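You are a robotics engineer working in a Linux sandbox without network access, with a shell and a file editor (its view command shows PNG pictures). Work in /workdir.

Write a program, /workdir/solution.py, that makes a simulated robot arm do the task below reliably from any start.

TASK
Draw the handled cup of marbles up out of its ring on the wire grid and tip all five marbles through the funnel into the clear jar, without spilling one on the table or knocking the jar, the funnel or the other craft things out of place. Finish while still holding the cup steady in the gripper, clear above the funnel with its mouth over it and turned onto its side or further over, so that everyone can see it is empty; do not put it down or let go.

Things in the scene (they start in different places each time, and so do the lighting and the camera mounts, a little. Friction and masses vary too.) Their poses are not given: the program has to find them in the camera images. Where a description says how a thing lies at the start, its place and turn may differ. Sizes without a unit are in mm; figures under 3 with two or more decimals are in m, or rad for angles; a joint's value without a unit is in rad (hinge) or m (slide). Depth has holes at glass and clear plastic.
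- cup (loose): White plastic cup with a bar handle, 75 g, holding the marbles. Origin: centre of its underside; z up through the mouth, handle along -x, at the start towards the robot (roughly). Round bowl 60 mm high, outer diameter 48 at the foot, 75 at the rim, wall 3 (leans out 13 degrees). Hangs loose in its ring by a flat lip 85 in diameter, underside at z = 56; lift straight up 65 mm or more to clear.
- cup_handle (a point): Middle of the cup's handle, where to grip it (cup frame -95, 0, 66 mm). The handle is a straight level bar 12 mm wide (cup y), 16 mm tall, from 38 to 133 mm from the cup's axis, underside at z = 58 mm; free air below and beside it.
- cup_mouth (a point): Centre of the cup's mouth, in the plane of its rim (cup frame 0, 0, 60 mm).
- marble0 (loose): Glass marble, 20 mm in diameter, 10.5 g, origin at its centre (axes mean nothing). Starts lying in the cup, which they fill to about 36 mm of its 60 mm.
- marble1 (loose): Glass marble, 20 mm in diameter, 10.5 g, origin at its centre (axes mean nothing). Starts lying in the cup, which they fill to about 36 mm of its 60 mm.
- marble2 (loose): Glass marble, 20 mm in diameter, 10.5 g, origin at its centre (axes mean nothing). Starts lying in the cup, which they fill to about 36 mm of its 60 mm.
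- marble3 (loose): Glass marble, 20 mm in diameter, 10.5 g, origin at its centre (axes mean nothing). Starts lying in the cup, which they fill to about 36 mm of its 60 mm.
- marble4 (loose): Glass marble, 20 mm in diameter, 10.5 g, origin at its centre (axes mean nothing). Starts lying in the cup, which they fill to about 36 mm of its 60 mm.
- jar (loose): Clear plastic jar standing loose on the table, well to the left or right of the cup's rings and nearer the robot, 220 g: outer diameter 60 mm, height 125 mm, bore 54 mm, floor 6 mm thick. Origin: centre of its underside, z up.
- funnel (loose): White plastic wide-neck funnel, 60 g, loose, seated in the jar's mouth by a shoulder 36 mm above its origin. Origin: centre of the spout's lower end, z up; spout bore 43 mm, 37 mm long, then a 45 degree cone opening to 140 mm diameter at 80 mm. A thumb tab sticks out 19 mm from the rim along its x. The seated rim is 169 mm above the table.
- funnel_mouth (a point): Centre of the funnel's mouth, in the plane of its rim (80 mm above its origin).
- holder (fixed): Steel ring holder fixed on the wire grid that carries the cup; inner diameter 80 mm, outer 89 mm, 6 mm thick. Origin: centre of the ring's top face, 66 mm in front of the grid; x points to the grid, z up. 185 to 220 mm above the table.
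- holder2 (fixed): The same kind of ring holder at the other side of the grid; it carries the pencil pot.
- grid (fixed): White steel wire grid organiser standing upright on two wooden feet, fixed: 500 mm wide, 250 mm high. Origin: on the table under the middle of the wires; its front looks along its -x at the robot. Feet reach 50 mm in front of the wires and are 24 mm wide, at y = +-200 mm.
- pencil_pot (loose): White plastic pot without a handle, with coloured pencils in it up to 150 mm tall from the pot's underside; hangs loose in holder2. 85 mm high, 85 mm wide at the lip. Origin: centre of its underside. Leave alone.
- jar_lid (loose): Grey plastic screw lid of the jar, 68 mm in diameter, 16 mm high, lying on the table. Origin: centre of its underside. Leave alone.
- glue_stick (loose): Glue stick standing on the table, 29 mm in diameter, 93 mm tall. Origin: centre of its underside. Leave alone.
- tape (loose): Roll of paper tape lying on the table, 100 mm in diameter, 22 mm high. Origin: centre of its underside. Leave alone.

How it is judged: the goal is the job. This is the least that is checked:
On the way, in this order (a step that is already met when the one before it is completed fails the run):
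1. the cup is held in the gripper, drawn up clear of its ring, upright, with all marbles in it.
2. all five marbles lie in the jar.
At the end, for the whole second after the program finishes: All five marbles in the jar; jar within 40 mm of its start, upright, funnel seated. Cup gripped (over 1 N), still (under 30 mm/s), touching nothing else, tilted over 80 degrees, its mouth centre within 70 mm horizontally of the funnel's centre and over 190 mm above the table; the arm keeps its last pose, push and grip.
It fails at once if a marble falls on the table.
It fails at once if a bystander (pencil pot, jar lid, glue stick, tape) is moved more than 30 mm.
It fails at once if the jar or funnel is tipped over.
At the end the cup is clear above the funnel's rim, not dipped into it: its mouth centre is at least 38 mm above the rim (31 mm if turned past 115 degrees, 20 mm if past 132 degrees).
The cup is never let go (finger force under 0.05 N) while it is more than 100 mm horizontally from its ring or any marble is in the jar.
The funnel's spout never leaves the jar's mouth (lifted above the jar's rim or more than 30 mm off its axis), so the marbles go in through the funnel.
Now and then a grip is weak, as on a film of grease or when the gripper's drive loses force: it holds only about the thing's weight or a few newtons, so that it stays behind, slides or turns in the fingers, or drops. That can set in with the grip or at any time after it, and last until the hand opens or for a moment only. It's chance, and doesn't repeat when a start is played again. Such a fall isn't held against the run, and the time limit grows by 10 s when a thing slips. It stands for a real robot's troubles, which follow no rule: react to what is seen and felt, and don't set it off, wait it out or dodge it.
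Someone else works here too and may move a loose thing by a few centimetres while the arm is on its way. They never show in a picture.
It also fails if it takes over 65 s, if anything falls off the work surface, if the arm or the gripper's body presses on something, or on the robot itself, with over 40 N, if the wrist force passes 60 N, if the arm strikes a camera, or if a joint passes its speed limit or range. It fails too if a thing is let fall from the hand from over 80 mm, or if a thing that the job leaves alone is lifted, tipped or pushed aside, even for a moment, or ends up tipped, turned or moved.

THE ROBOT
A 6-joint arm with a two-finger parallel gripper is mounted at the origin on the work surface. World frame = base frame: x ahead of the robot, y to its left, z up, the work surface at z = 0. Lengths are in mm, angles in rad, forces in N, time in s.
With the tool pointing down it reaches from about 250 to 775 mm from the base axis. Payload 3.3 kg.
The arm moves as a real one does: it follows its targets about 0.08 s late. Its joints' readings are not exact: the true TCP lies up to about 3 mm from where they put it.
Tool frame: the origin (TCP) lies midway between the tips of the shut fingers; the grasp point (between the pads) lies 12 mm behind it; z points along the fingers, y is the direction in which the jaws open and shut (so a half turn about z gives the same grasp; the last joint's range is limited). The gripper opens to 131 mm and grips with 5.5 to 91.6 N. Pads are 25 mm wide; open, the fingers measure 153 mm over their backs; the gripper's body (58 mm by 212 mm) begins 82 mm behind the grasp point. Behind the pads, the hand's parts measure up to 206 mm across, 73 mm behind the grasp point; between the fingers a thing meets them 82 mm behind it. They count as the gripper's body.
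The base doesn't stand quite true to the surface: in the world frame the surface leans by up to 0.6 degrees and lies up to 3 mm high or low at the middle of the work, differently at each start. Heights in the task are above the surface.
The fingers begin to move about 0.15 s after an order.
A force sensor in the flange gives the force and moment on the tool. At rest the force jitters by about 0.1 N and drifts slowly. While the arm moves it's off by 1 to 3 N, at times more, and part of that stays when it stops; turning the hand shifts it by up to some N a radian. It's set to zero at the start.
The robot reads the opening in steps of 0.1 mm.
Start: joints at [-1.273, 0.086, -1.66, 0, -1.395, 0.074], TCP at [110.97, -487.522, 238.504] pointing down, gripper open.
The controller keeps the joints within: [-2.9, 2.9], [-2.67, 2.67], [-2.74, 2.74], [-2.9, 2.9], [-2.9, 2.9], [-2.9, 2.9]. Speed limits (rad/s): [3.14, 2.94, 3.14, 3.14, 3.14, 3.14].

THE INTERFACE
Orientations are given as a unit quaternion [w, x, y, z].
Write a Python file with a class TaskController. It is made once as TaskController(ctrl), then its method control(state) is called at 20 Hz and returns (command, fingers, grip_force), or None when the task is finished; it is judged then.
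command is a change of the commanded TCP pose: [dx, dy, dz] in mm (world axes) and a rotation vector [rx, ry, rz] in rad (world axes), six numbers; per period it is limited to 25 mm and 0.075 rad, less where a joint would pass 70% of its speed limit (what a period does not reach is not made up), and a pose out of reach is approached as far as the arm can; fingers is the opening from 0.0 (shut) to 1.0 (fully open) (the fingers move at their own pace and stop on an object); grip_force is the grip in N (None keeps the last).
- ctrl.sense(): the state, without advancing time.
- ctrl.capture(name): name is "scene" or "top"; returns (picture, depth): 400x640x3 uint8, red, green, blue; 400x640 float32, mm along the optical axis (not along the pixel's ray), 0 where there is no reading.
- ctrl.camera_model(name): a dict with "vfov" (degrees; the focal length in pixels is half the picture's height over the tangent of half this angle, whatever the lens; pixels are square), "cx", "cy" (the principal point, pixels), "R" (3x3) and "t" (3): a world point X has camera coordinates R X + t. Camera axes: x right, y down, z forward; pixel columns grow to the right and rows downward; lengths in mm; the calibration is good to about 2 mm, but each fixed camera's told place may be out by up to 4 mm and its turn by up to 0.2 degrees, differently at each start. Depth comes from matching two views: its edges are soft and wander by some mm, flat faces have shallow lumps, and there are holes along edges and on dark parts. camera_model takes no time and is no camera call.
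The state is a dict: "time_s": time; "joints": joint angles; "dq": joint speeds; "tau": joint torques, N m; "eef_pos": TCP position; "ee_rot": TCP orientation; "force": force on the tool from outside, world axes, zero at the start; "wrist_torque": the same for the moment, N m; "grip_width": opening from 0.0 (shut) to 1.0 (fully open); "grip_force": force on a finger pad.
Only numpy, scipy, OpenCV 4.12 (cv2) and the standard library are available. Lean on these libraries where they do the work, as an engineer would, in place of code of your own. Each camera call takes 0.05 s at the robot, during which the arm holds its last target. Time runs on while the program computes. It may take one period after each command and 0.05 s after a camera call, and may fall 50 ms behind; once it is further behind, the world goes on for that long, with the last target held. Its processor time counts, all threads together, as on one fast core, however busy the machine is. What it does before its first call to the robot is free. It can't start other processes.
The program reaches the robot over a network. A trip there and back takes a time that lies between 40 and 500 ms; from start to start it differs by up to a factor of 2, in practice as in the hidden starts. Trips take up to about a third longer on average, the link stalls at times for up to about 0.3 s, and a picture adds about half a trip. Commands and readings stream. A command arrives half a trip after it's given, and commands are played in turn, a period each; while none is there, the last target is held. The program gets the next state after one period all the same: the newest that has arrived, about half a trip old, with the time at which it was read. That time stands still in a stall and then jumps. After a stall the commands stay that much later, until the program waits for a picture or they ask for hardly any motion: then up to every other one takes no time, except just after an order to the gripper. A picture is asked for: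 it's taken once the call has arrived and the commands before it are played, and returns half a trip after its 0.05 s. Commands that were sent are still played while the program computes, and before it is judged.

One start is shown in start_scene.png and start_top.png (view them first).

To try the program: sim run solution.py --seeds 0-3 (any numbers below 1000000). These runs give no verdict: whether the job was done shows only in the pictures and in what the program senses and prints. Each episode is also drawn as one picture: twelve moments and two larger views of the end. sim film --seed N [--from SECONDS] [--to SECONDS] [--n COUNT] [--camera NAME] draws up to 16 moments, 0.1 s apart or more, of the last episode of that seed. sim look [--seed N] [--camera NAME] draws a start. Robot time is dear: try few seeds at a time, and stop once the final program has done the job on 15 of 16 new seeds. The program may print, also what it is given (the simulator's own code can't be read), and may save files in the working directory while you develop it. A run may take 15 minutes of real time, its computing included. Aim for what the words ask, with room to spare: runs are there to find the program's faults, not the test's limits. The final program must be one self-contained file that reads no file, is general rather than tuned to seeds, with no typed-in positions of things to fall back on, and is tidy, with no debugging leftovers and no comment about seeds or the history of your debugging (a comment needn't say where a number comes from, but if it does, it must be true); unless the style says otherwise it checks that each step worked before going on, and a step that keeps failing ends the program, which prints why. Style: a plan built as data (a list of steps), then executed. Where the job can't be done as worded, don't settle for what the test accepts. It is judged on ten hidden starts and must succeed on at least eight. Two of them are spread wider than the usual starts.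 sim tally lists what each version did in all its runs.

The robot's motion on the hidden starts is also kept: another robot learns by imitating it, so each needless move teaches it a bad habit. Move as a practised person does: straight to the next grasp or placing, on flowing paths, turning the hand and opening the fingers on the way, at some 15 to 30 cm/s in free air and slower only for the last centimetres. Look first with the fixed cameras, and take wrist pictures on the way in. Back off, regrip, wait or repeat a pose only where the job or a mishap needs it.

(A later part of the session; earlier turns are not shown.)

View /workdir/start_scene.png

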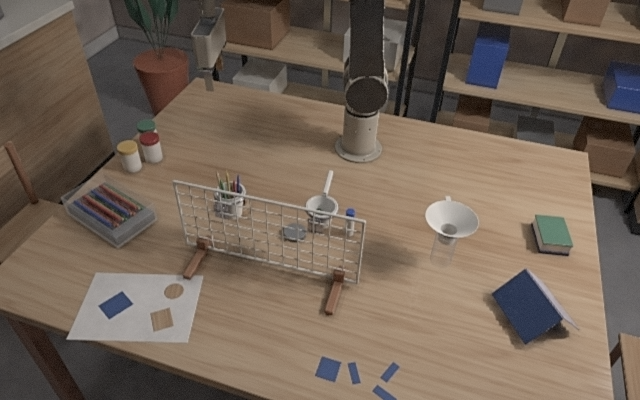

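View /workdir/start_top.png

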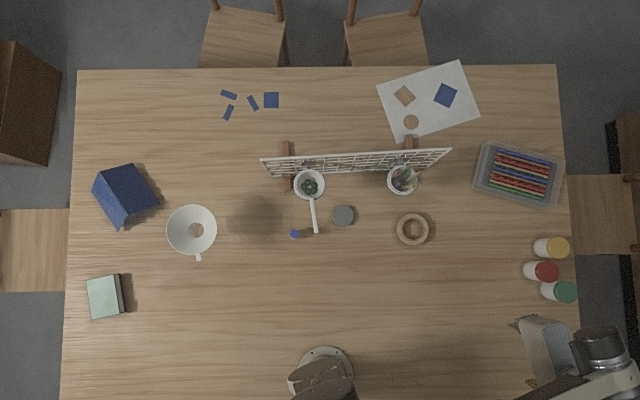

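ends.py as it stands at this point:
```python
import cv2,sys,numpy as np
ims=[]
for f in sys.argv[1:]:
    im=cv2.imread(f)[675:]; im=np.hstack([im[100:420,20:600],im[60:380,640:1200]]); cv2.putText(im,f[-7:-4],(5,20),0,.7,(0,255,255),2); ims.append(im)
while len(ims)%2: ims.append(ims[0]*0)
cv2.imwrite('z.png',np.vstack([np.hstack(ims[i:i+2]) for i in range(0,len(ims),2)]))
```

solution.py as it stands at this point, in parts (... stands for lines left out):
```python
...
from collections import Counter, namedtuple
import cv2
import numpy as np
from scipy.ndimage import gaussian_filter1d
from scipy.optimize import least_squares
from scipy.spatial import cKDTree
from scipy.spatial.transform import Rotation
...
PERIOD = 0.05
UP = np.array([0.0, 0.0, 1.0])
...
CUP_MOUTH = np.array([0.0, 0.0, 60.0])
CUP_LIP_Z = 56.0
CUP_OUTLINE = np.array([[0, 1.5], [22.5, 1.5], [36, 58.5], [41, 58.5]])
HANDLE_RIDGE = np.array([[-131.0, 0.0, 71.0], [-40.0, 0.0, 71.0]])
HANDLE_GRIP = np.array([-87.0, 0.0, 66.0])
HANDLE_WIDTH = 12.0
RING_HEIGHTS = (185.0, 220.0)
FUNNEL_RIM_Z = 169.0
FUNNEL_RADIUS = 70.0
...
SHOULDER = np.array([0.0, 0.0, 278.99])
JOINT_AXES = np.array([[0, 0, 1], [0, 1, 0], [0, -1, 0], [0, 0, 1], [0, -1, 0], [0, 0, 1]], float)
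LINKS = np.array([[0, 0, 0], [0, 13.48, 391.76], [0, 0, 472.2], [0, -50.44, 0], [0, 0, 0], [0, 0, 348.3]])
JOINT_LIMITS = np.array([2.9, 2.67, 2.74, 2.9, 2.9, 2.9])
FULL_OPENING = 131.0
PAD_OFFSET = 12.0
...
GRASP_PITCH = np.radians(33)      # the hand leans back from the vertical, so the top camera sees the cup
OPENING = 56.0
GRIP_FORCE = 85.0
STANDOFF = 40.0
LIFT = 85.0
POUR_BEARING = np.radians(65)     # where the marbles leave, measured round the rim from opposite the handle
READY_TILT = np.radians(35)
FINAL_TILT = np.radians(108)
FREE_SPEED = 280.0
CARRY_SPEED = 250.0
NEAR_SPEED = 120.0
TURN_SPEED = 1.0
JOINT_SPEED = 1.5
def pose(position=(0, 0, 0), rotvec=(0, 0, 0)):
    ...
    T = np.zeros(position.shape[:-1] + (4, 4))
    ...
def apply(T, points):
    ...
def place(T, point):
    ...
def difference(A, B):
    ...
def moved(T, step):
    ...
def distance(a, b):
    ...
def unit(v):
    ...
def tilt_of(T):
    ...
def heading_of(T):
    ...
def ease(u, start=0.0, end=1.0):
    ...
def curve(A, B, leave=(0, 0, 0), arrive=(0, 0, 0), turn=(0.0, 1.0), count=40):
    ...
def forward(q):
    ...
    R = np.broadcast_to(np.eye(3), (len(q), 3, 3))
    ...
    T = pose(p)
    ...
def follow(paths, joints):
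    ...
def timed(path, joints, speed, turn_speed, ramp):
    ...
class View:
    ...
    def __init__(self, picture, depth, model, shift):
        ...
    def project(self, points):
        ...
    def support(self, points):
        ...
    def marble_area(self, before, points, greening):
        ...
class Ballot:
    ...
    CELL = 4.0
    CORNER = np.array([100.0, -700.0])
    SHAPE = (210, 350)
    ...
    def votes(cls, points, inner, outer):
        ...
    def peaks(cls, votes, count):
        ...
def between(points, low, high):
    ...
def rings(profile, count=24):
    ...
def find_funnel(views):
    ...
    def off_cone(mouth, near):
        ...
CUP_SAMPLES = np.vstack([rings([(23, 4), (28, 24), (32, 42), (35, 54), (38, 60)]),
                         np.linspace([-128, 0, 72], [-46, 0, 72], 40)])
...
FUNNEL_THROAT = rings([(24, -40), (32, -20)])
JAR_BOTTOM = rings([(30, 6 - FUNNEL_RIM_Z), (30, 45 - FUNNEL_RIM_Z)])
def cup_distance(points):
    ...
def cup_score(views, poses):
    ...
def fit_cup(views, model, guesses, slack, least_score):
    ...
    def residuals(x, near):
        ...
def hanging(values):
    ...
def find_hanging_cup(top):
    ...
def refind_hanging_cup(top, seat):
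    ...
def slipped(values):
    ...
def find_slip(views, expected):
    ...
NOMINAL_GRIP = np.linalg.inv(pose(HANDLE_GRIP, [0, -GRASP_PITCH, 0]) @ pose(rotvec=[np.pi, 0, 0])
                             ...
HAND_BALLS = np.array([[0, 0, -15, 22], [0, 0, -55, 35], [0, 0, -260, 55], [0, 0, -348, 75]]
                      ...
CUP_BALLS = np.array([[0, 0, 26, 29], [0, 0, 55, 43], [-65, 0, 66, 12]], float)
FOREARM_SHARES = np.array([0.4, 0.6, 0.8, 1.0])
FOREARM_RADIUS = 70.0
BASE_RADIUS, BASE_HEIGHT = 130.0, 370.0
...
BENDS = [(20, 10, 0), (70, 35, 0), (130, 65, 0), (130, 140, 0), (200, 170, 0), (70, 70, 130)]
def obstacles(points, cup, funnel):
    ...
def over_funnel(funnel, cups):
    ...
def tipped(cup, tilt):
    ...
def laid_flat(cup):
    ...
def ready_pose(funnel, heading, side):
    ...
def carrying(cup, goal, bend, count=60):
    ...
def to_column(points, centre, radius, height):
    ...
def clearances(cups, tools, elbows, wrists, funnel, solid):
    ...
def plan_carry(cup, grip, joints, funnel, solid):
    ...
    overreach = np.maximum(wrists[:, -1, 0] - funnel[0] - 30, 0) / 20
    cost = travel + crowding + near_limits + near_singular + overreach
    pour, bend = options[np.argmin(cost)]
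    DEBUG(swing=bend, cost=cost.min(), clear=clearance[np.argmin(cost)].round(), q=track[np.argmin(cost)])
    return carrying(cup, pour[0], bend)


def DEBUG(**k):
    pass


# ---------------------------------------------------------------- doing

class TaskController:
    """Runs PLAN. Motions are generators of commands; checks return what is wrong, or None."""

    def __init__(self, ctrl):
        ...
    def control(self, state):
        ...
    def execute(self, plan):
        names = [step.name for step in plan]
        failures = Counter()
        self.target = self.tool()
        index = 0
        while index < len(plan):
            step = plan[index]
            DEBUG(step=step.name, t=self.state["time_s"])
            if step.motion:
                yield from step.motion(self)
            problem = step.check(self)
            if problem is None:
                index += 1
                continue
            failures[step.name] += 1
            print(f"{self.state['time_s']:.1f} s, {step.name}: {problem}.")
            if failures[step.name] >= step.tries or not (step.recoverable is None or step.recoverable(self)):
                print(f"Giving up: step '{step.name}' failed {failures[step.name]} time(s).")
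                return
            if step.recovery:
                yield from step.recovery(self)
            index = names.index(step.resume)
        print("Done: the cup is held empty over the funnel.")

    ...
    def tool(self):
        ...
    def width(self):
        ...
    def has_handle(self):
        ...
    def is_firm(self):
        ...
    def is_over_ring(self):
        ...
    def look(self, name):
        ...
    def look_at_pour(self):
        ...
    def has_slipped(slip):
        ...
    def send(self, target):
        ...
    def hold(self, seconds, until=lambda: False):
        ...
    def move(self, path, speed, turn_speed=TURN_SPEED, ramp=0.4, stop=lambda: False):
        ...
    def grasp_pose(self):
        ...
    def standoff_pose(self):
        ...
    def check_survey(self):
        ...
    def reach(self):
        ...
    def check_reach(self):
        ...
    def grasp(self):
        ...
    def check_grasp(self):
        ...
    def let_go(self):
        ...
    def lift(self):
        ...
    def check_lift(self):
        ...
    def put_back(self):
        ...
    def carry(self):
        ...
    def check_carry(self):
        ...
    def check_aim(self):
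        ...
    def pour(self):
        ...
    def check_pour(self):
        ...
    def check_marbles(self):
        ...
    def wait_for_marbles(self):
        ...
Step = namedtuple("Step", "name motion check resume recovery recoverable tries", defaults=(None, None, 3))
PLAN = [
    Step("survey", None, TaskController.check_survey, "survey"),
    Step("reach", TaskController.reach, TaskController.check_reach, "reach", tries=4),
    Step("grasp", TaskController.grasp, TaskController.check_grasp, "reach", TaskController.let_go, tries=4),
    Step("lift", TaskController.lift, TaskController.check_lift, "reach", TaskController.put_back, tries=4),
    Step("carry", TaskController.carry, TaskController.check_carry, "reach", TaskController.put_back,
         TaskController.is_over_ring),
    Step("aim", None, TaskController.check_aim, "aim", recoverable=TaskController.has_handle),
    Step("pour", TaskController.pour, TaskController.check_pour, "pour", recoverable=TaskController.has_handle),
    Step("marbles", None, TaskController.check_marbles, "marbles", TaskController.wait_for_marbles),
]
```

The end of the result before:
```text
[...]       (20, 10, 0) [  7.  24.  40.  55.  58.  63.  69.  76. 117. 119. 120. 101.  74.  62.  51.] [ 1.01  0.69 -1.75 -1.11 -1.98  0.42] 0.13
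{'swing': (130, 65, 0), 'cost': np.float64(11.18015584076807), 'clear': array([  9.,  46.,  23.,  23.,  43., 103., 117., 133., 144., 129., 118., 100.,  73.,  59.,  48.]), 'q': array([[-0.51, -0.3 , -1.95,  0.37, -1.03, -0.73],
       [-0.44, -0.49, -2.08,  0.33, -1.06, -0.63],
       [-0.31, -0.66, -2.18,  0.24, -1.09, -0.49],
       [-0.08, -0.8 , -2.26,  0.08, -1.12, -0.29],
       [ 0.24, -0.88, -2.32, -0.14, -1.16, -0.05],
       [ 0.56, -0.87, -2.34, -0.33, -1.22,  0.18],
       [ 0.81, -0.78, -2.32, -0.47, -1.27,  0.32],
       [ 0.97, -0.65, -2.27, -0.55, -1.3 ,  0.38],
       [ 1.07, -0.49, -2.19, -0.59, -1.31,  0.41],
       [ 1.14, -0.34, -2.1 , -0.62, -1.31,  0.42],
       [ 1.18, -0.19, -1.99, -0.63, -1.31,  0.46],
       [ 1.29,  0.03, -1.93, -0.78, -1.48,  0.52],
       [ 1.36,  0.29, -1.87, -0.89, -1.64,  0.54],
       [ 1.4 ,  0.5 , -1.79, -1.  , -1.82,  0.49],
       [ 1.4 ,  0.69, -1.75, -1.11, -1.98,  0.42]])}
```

```bash
cd /workdir; cat > fin.py <<'E'
s=open('sol_dbg.py').read()
s=s.replace('def DEBUG(**k):\n    pass\n\n\n','')
s=''.join(l for l in s.splitlines(True) if 'DEBUG(' not in l)
s=s.replace('''        print("Done: the cup is held empty over the funnel.")''','''        tilt = np.degrees(tilt_of(self.target @ self.grip))
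        print(f"Done: the cup is held over the funnel, tilted {tilt:.0f} degrees.")''')
open('solution.py','w').write(s)
E
python3 fin.py; grep -n -i -e debug -e seed solution.py; sim run solution.py --seeds 200-207 | tee out1.txt | grep -v -e printed -e drawn; python3 ends.py $(grep -o '/workdir/pics.*png' out1.txt)
```

View /workdir/z.png

```text
seed 200: ran (15.13 s, 0.45 s of it while the program computed)
  peaks (forces smoothed over 0.04 s; joint_speed as a share of its limit): {'wrist_N': 2.51, 'joint_speed': 0.4}
    Done: the cup is held over the funnel, tilted 108 degrees.
seed 201: ran (15.87 s, 0.5 s of it while the program computed)
  peaks (forces smoothed over 0.04 s; joint_speed as a share of its limit): {'wrist_N': 3.83, 'joint_speed': 0.44}
    Done: the cup is held over the funnel, tilted 108 degrees.
seed 202: ran (14.46 s, 0.45 s of it while the program computed)
  peaks (forces smoothed over 0.04 s; joint_speed as a share of its limit): {'wrist_N': 2.56, 'joint_speed': 0.33}
    Done: the cup is held over the funnel, tilted 108 degrees.
seed 203: ran (14.78 s, 0.54 s of it while the program computed)
  peaks (forces smoothed over 0.04 s; joint_speed as a share of its limit): {'wrist_N': 4.09, 'joint_speed': 0.37}
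    Done: the cup is held over the funnel, tilted 108 degrees.
seed 204: ran (15.91 s, 0.35 s of it while the program computed)
  peaks (forces smoothed over 0.04 s; joint_speed as a share of its limit): {'wrist_N': 2.71, 'joint_speed': 0.32}
    Done: the cup is held over the funnel, tilted 108 degrees.
seed 205: ran (16.25 s, 0.37 s of it while the program computed)
  peaks (forces smoothed over 0.04 s; joint_speed as a share of its limit): {'wrist_N': 3.94, 'joint_speed': 0.53}
    Done: the cup is held over the funnel, tilted 108 degrees.
seed 206: ran (15.12 s, 0.48 s of it while the program computed)
  peaks (forces smoothed over 0.04 s; joint_speed as a share of its limit): {'wrist_N': 2.85, 'joint_speed': 0.28}
    Done: the cup is held over the funnel, tilted 108 degrees.
seed 207: ran (15.15 s, 0.37 s of it while the program computed)
  peaks (forces smoothed over 0.04 s; joint_speed as a share of its limit): {'wrist_N': 2.65, 'joint_speed': 0.36}
    Done: the cup is held over the funnel, tilted 108 degrees.
8 run
```

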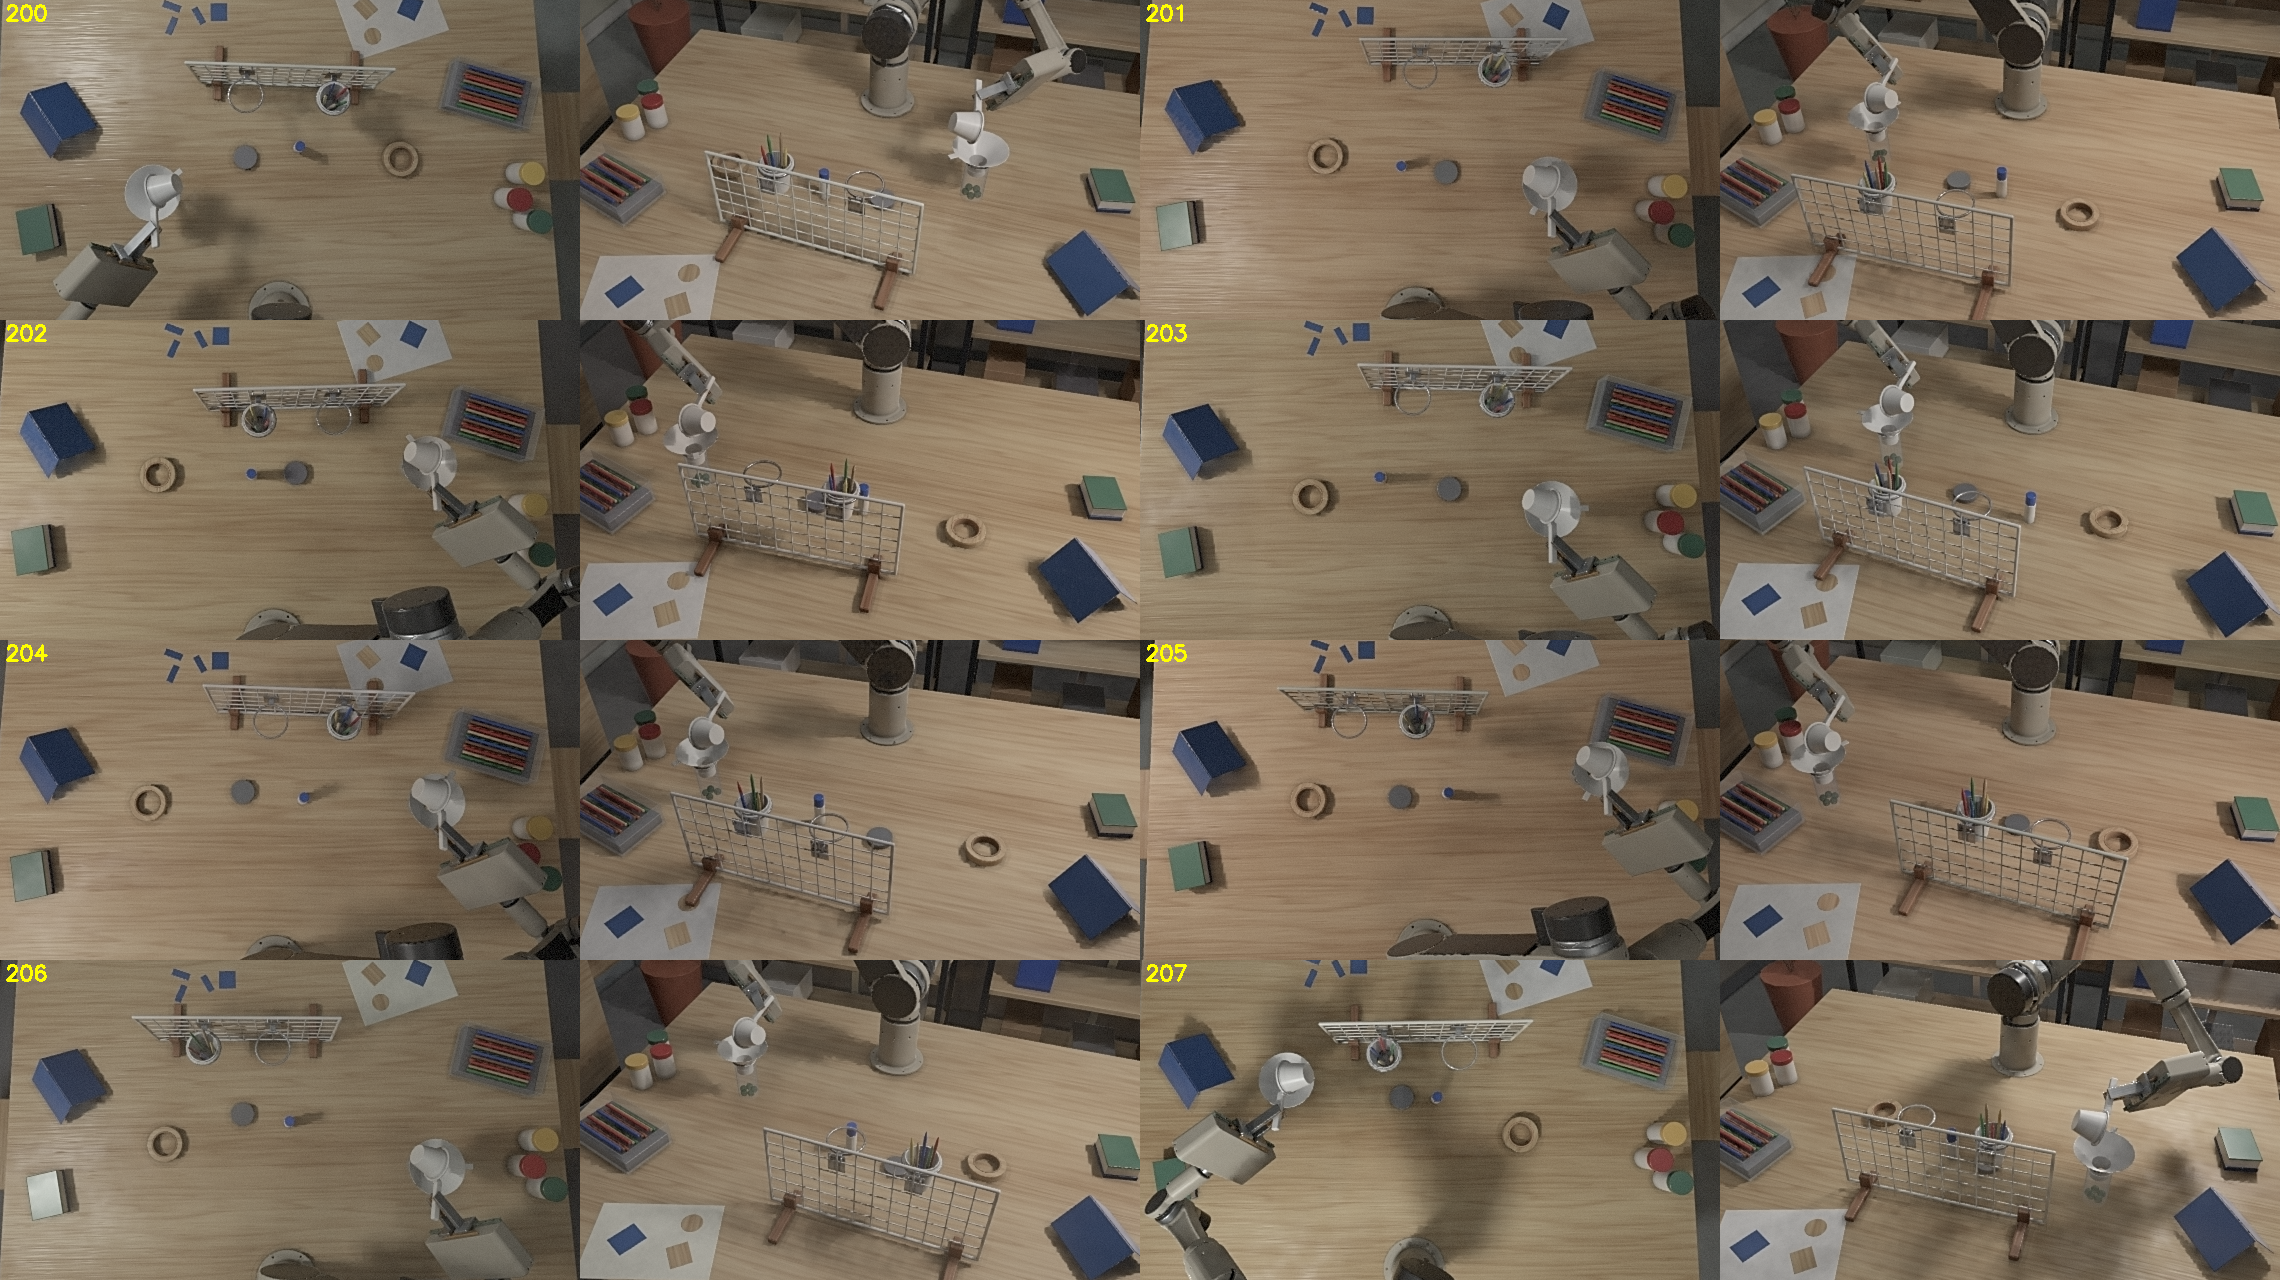

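```bash
cd /workdir; sim run solution.py --seeds 208-215 | tee out2.txt | grep -v -e printed -e drawn; python3 ends.py $(grep -o '/workdir/pics.*png' out2.txt)
```

View /workdir/z.png

```text
seed 208: ran (15.02 s, 0.46 s of it while the program computed)
  peaks (forces smoothed over 0.04 s; joint_speed as a share of its limit): {'wrist_N': 3.05, 'joint_speed': 0.3}
    Done: the cup is held over the funnel, tilted 108 degrees.
seed 209: ran (14.62 s, 0.38 s of it while the program computed)
  peaks (forces smoothed over 0.04 s; joint_speed as a share of its limit): {'wrist_N': 3.17, 'joint_speed': 0.28}
    Done: the cup is held over the funnel, tilted 108 degrees.
seed 210: ran (14.99 s, 0.58 s of it while the program computed)
  peaks (forces smoothed over 0.04 s; joint_speed as a share of its limit): {'wrist_N': 5.07, 'joint_speed': 0.32}
    Done: the cup is held over the funnel, tilted 108 degrees.
seed 211: ran (14.51 s, 0.37 s of it while the program computed)
  peaks (forces smoothed over 0.04 s; joint_speed as a share of its limit): {'wrist_N': 4.02, 'joint_speed': 0.36}
    Done: the cup is held over the funnel, tilted 108 degrees.
seed 212: ran (14.72 s, 0.85 s of it while the program computed)
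  peaks (forces smoothed over 0.04 s; joint_speed as a share of its limit): {'wrist_N': 2.61, 'joint_speed': 0.29}
    Done: the cup is held over the funnel, tilted 108 degrees.
seed 213: ran (15.81 s, 0.72 s of it while the program computed)
  peaks (forces smoothed over 0.04 s; joint_speed as a share of its limit): {'wrist_N': 2.59, 'joint_speed': 0.51}
    Done: the cup is held over the funnel, tilted 108 degrees.
seed 214: ran (14.94 s, 0.51 s of it while the program computed)
  peaks (forces smoothed over 0.04 s; joint_speed as a share of its limit): {'wrist_N': 2.51, 'joint_speed': 0.34}
    Done: the cup is held over the funnel, tilted 108 degrees.
seed 215: ran (14.99 s, 0.59 s of it while the program computed)
  peaks (forces smoothed over 0.04 s; joint_speed as a share of its limit): {'wrist_N': 2.6, 'joint_speed': 0.39}
    Done: the cup is held over the funnel, tilted 108 degrees.
8 run
```

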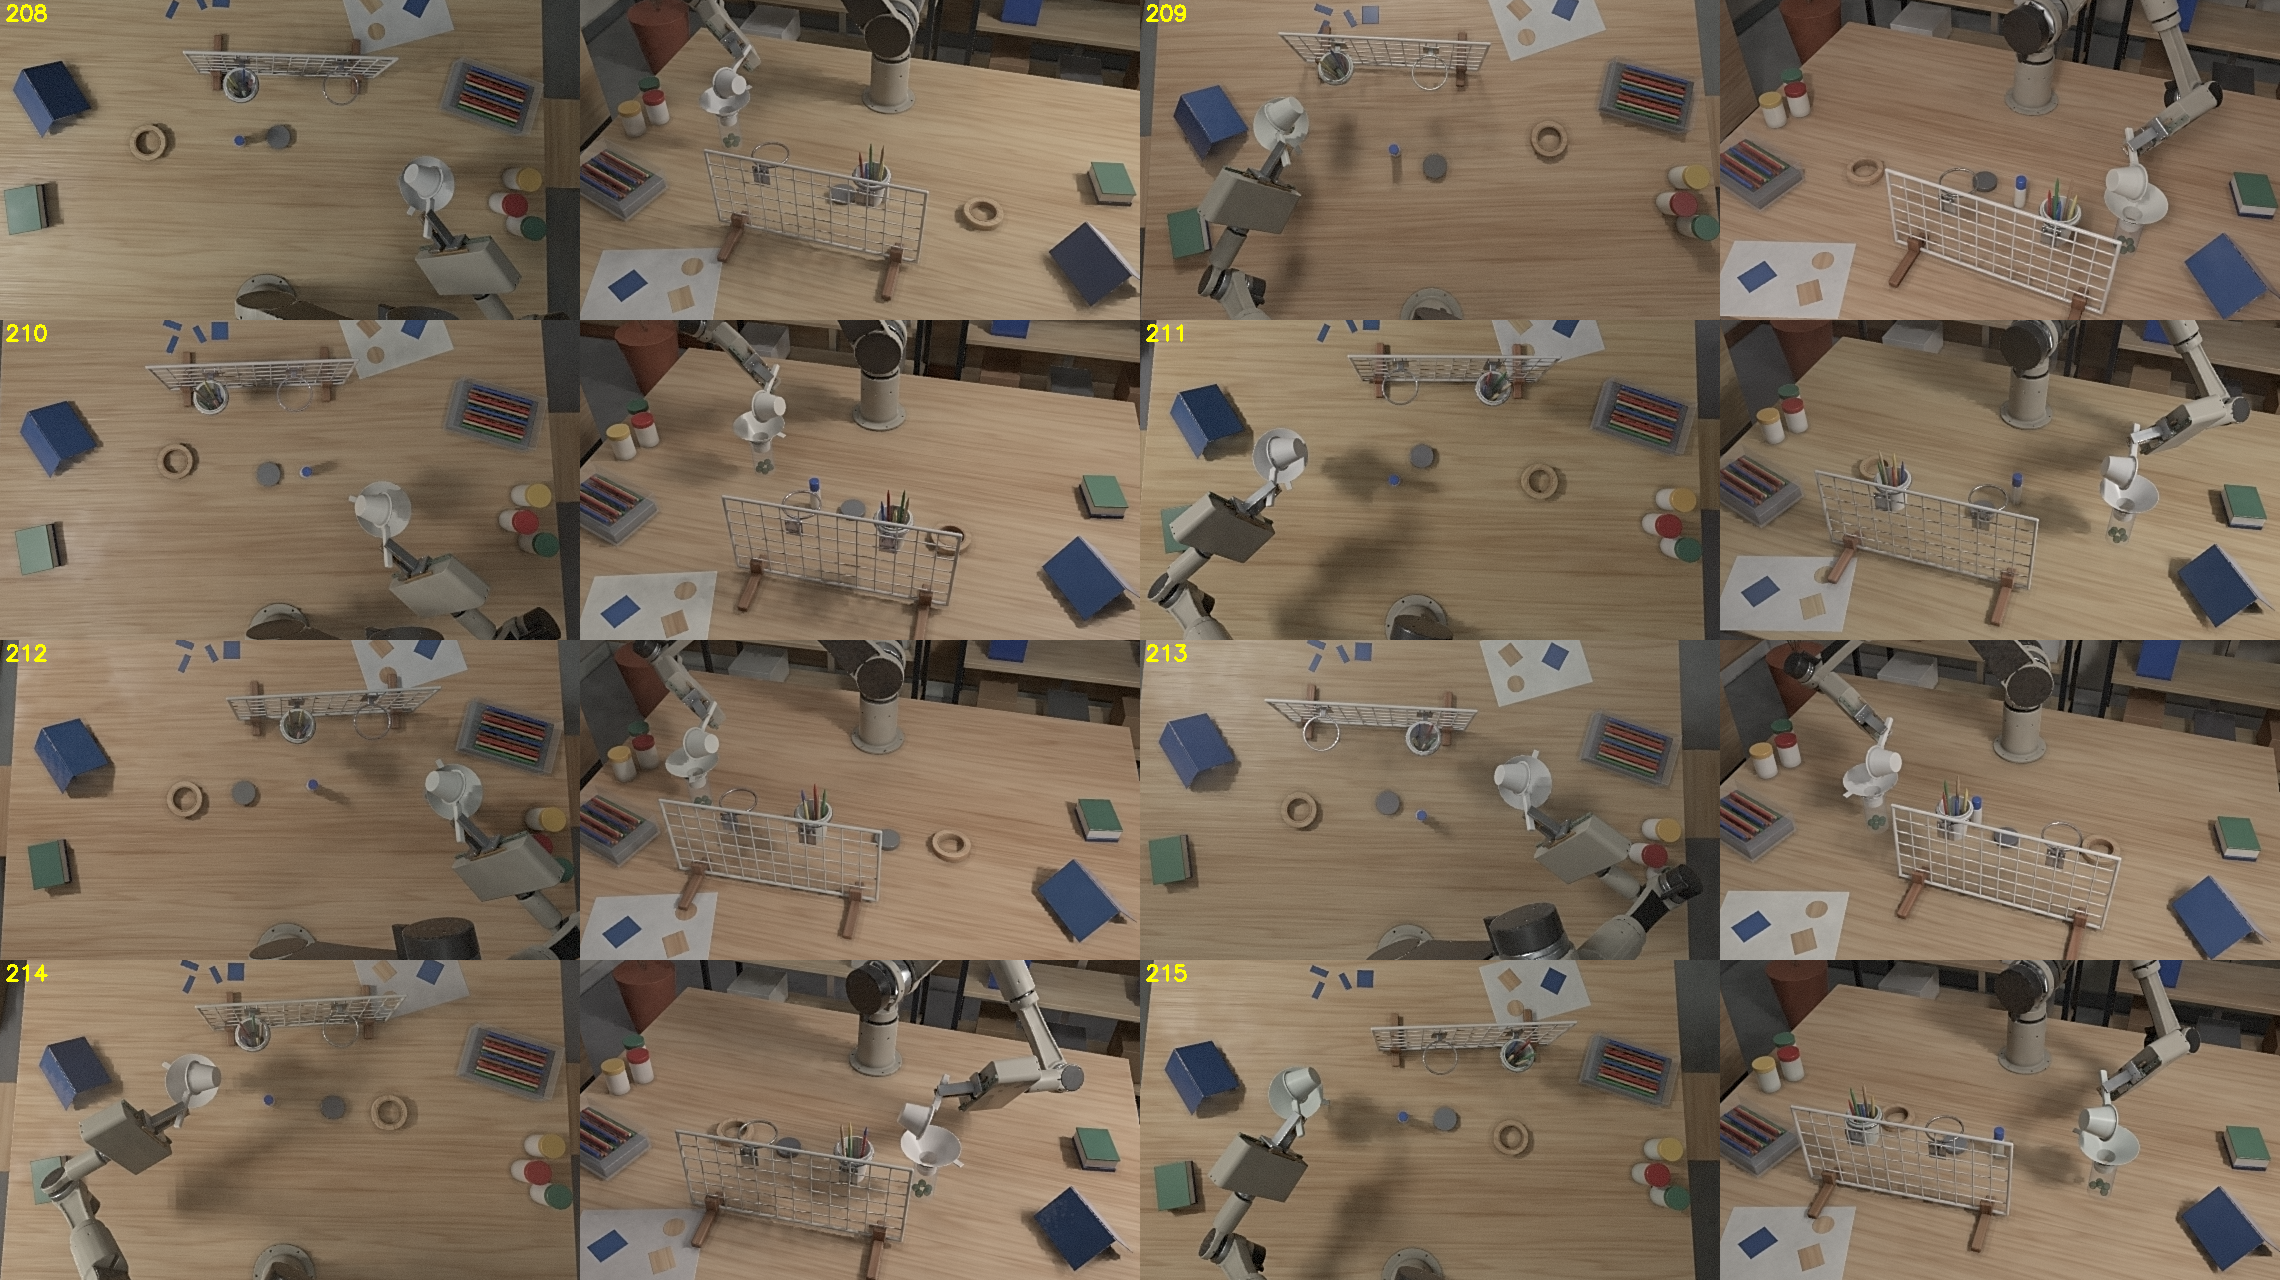

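```bash
cd /workdir; sim film --seed 213 --from 6 --to 13.5 --n 16 --camera top; sim tally | tail -15; sed -n '/^# -.* doing/,$p' solution.py | head -60; grep -n -e "open(" -e "^import" -e "^from" solution.py; cp $(ls -t pics/* | head -1) z.png
```

View /workdir/z.png

```text
picture: /workdir/pics/part_0_213.png
version 1, grab.py: 12 runs, on seeds 0-11; peak wrist force 0 N, highest fall 0 mm, largest shift of a thing to be left alone 0 mm
version 2, kin_run.py: 1 runs, on seeds 0; peak wrist force 1 N, highest fall 0 mm, largest shift of a thing to be left alone 0 mm
version 3, dev.py: 12 runs, on seeds 0-11; peak wrist force 8 N, highest fall 146 mm, largest shift of a thing to be left alone 1 mm
version 4, dev_A.py: 1 runs, on seeds 12; peak wrist force 6 N, highest fall 85 mm, largest shift of a thing to be left alone 0 mm
version 5, dev_B.py: 1 runs, on seeds 13; peak wrist force 6 N, highest fall 85 mm, largest shift of a thing to be left alone 0 mm
version 6, dev_C.py: 1 runs, on seeds 14; peak wrist force 4 N, highest fall 123 mm, largest shift of a thing to be left alone 0 mm
version 7, dev_D.py: 1 runs, on seeds 15; peak wrist force 4 N, highest fall 131 mm, largest shift of a thing to be left alone 0 mm
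version 8, dev_E.py: 1 runs, on seeds 16; peak wrist force 2 N, highest fall 95 mm, largest shift of a thing to be left alone 0 mm
version 9, solution.py: 8 runs, on seeds 100-107; peak wrist force 10 N, highest fall 145 mm, largest shift of a thing to be left alone 1 mm
version 10, solution.py as it stands: 16 runs, on seeds 200-215; peak wrist force 5 N, highest fall 150 mm, largest shift of a thing to be left alone 1 mm
# ---------------------------------------------------------------- doing

class TaskController:
    """Runs PLAN. Motions are generators of commands; checks return what is wrong, or None."""

    def __init__(self, ctrl):
        self.ctrl = ctrl
        self.state = None
        self.target = None          # the commanded tool pose
        self.opening = FULL_OPENING
        self.shifts = {"top": np.zeros(3), "scene": np.zeros(3)}
        self.seat = None            # the cup's pose in its ring, as first seen
        self.cup = None             # the cup's pose in its ring, as last seen
        self.funnel = None          # the centre of the funnel's mouth
        self.solid = None
        self.grip = NOMINAL_GRIP
        self.interrupted = False    # the last motion was cut short
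        self.unsure_grip = False    # the cup has turned in the fingers since it left the ring
        self.unpoured = None        # the first view from the scene camera
        self.scene = None           # and the latest
        self.commands = self.execute(PLAN)

    def control(self, state):
        self.state = state
        return next(self.commands, None)

    def execute(self, plan):
        names = [step.name for step in plan]
        failures = Counter()
        self.target = self.tool()
        index = 0
        while index < len(plan):
            step = plan[index]
            if step.motion:
                yield from step.motion(self)
            problem = step.check(self)
            if problem is None:
                index += 1
                continue
            failures[step.name] += 1
            print(f"{self.state['time_s']:.1f} s, {step.name}: {problem}.")
            if failures[step.name] >= step.tries or not (step.recoverable is None or step.recoverable(self)):
                print(f"Giving up: step '{step.name}' failed {failures[step.name]} time(s).")
                return
            if step.recovery:
                yield from step.recovery(self)
            index = names.index(step.resume)
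        tilt = np.degrees(tilt_of(self.target @ self.grip))
        print(f"Done: the cup is held over the funnel, tilted {tilt:.0f} degrees.")

    # What is felt and seen

    def tool(self):
        return pose(self.state["eef_pos"], Rotation.from_quat(np.roll(self.state["ee_rot"], -1)).as_rotvec())

    def width(self):
        return self.state["grip_width"] * FULL_OPENING

    def has_handle(self):
        return abs(self.width() - HANDLE_WIDTH) < 6
6:from collections import Counter, namedtuple
8:import cv2
9:import numpy as np
10:from scipy.ndimage import gaussian_filter1d
11:from scipy.optimize import least_squares
12:from scipy.spatial import cKDTree
13:from scipy.spatial.transform import Rotation
```

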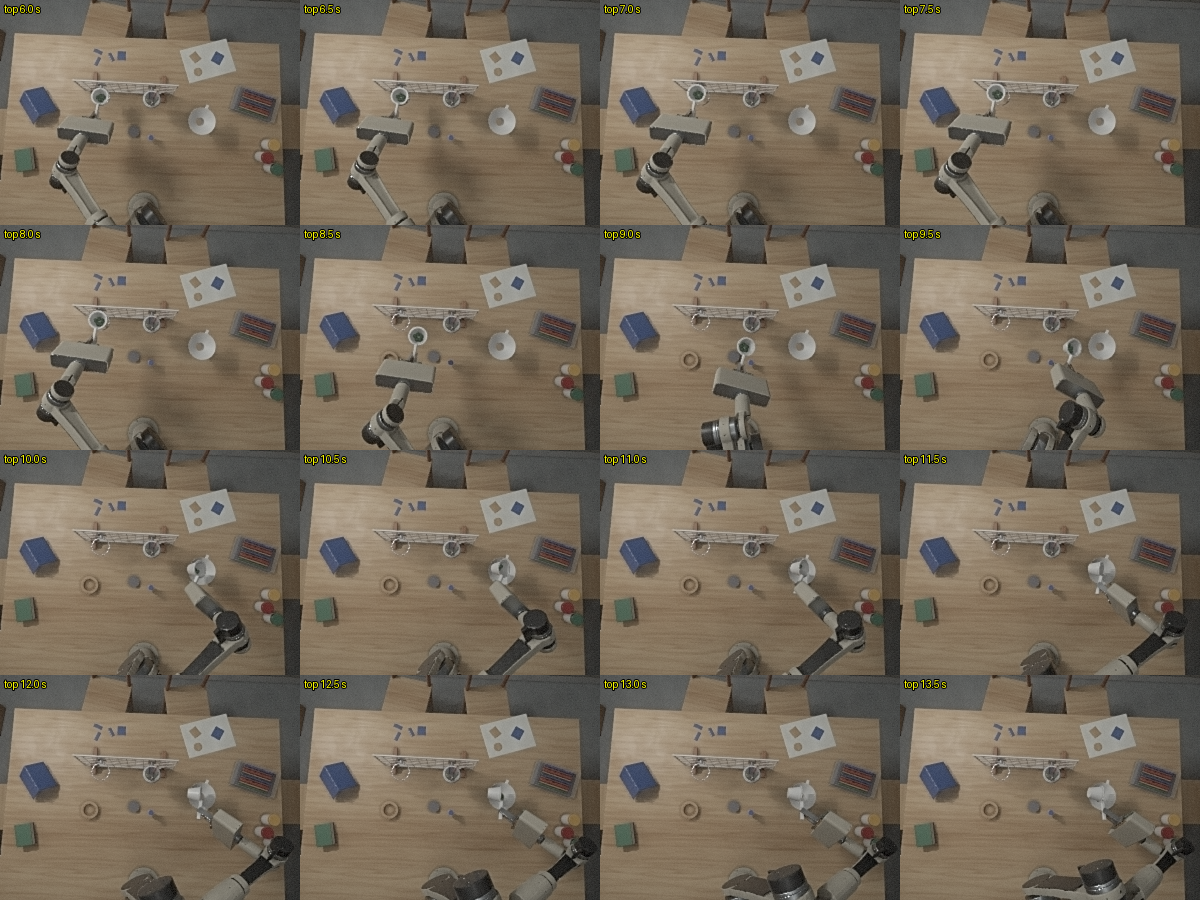

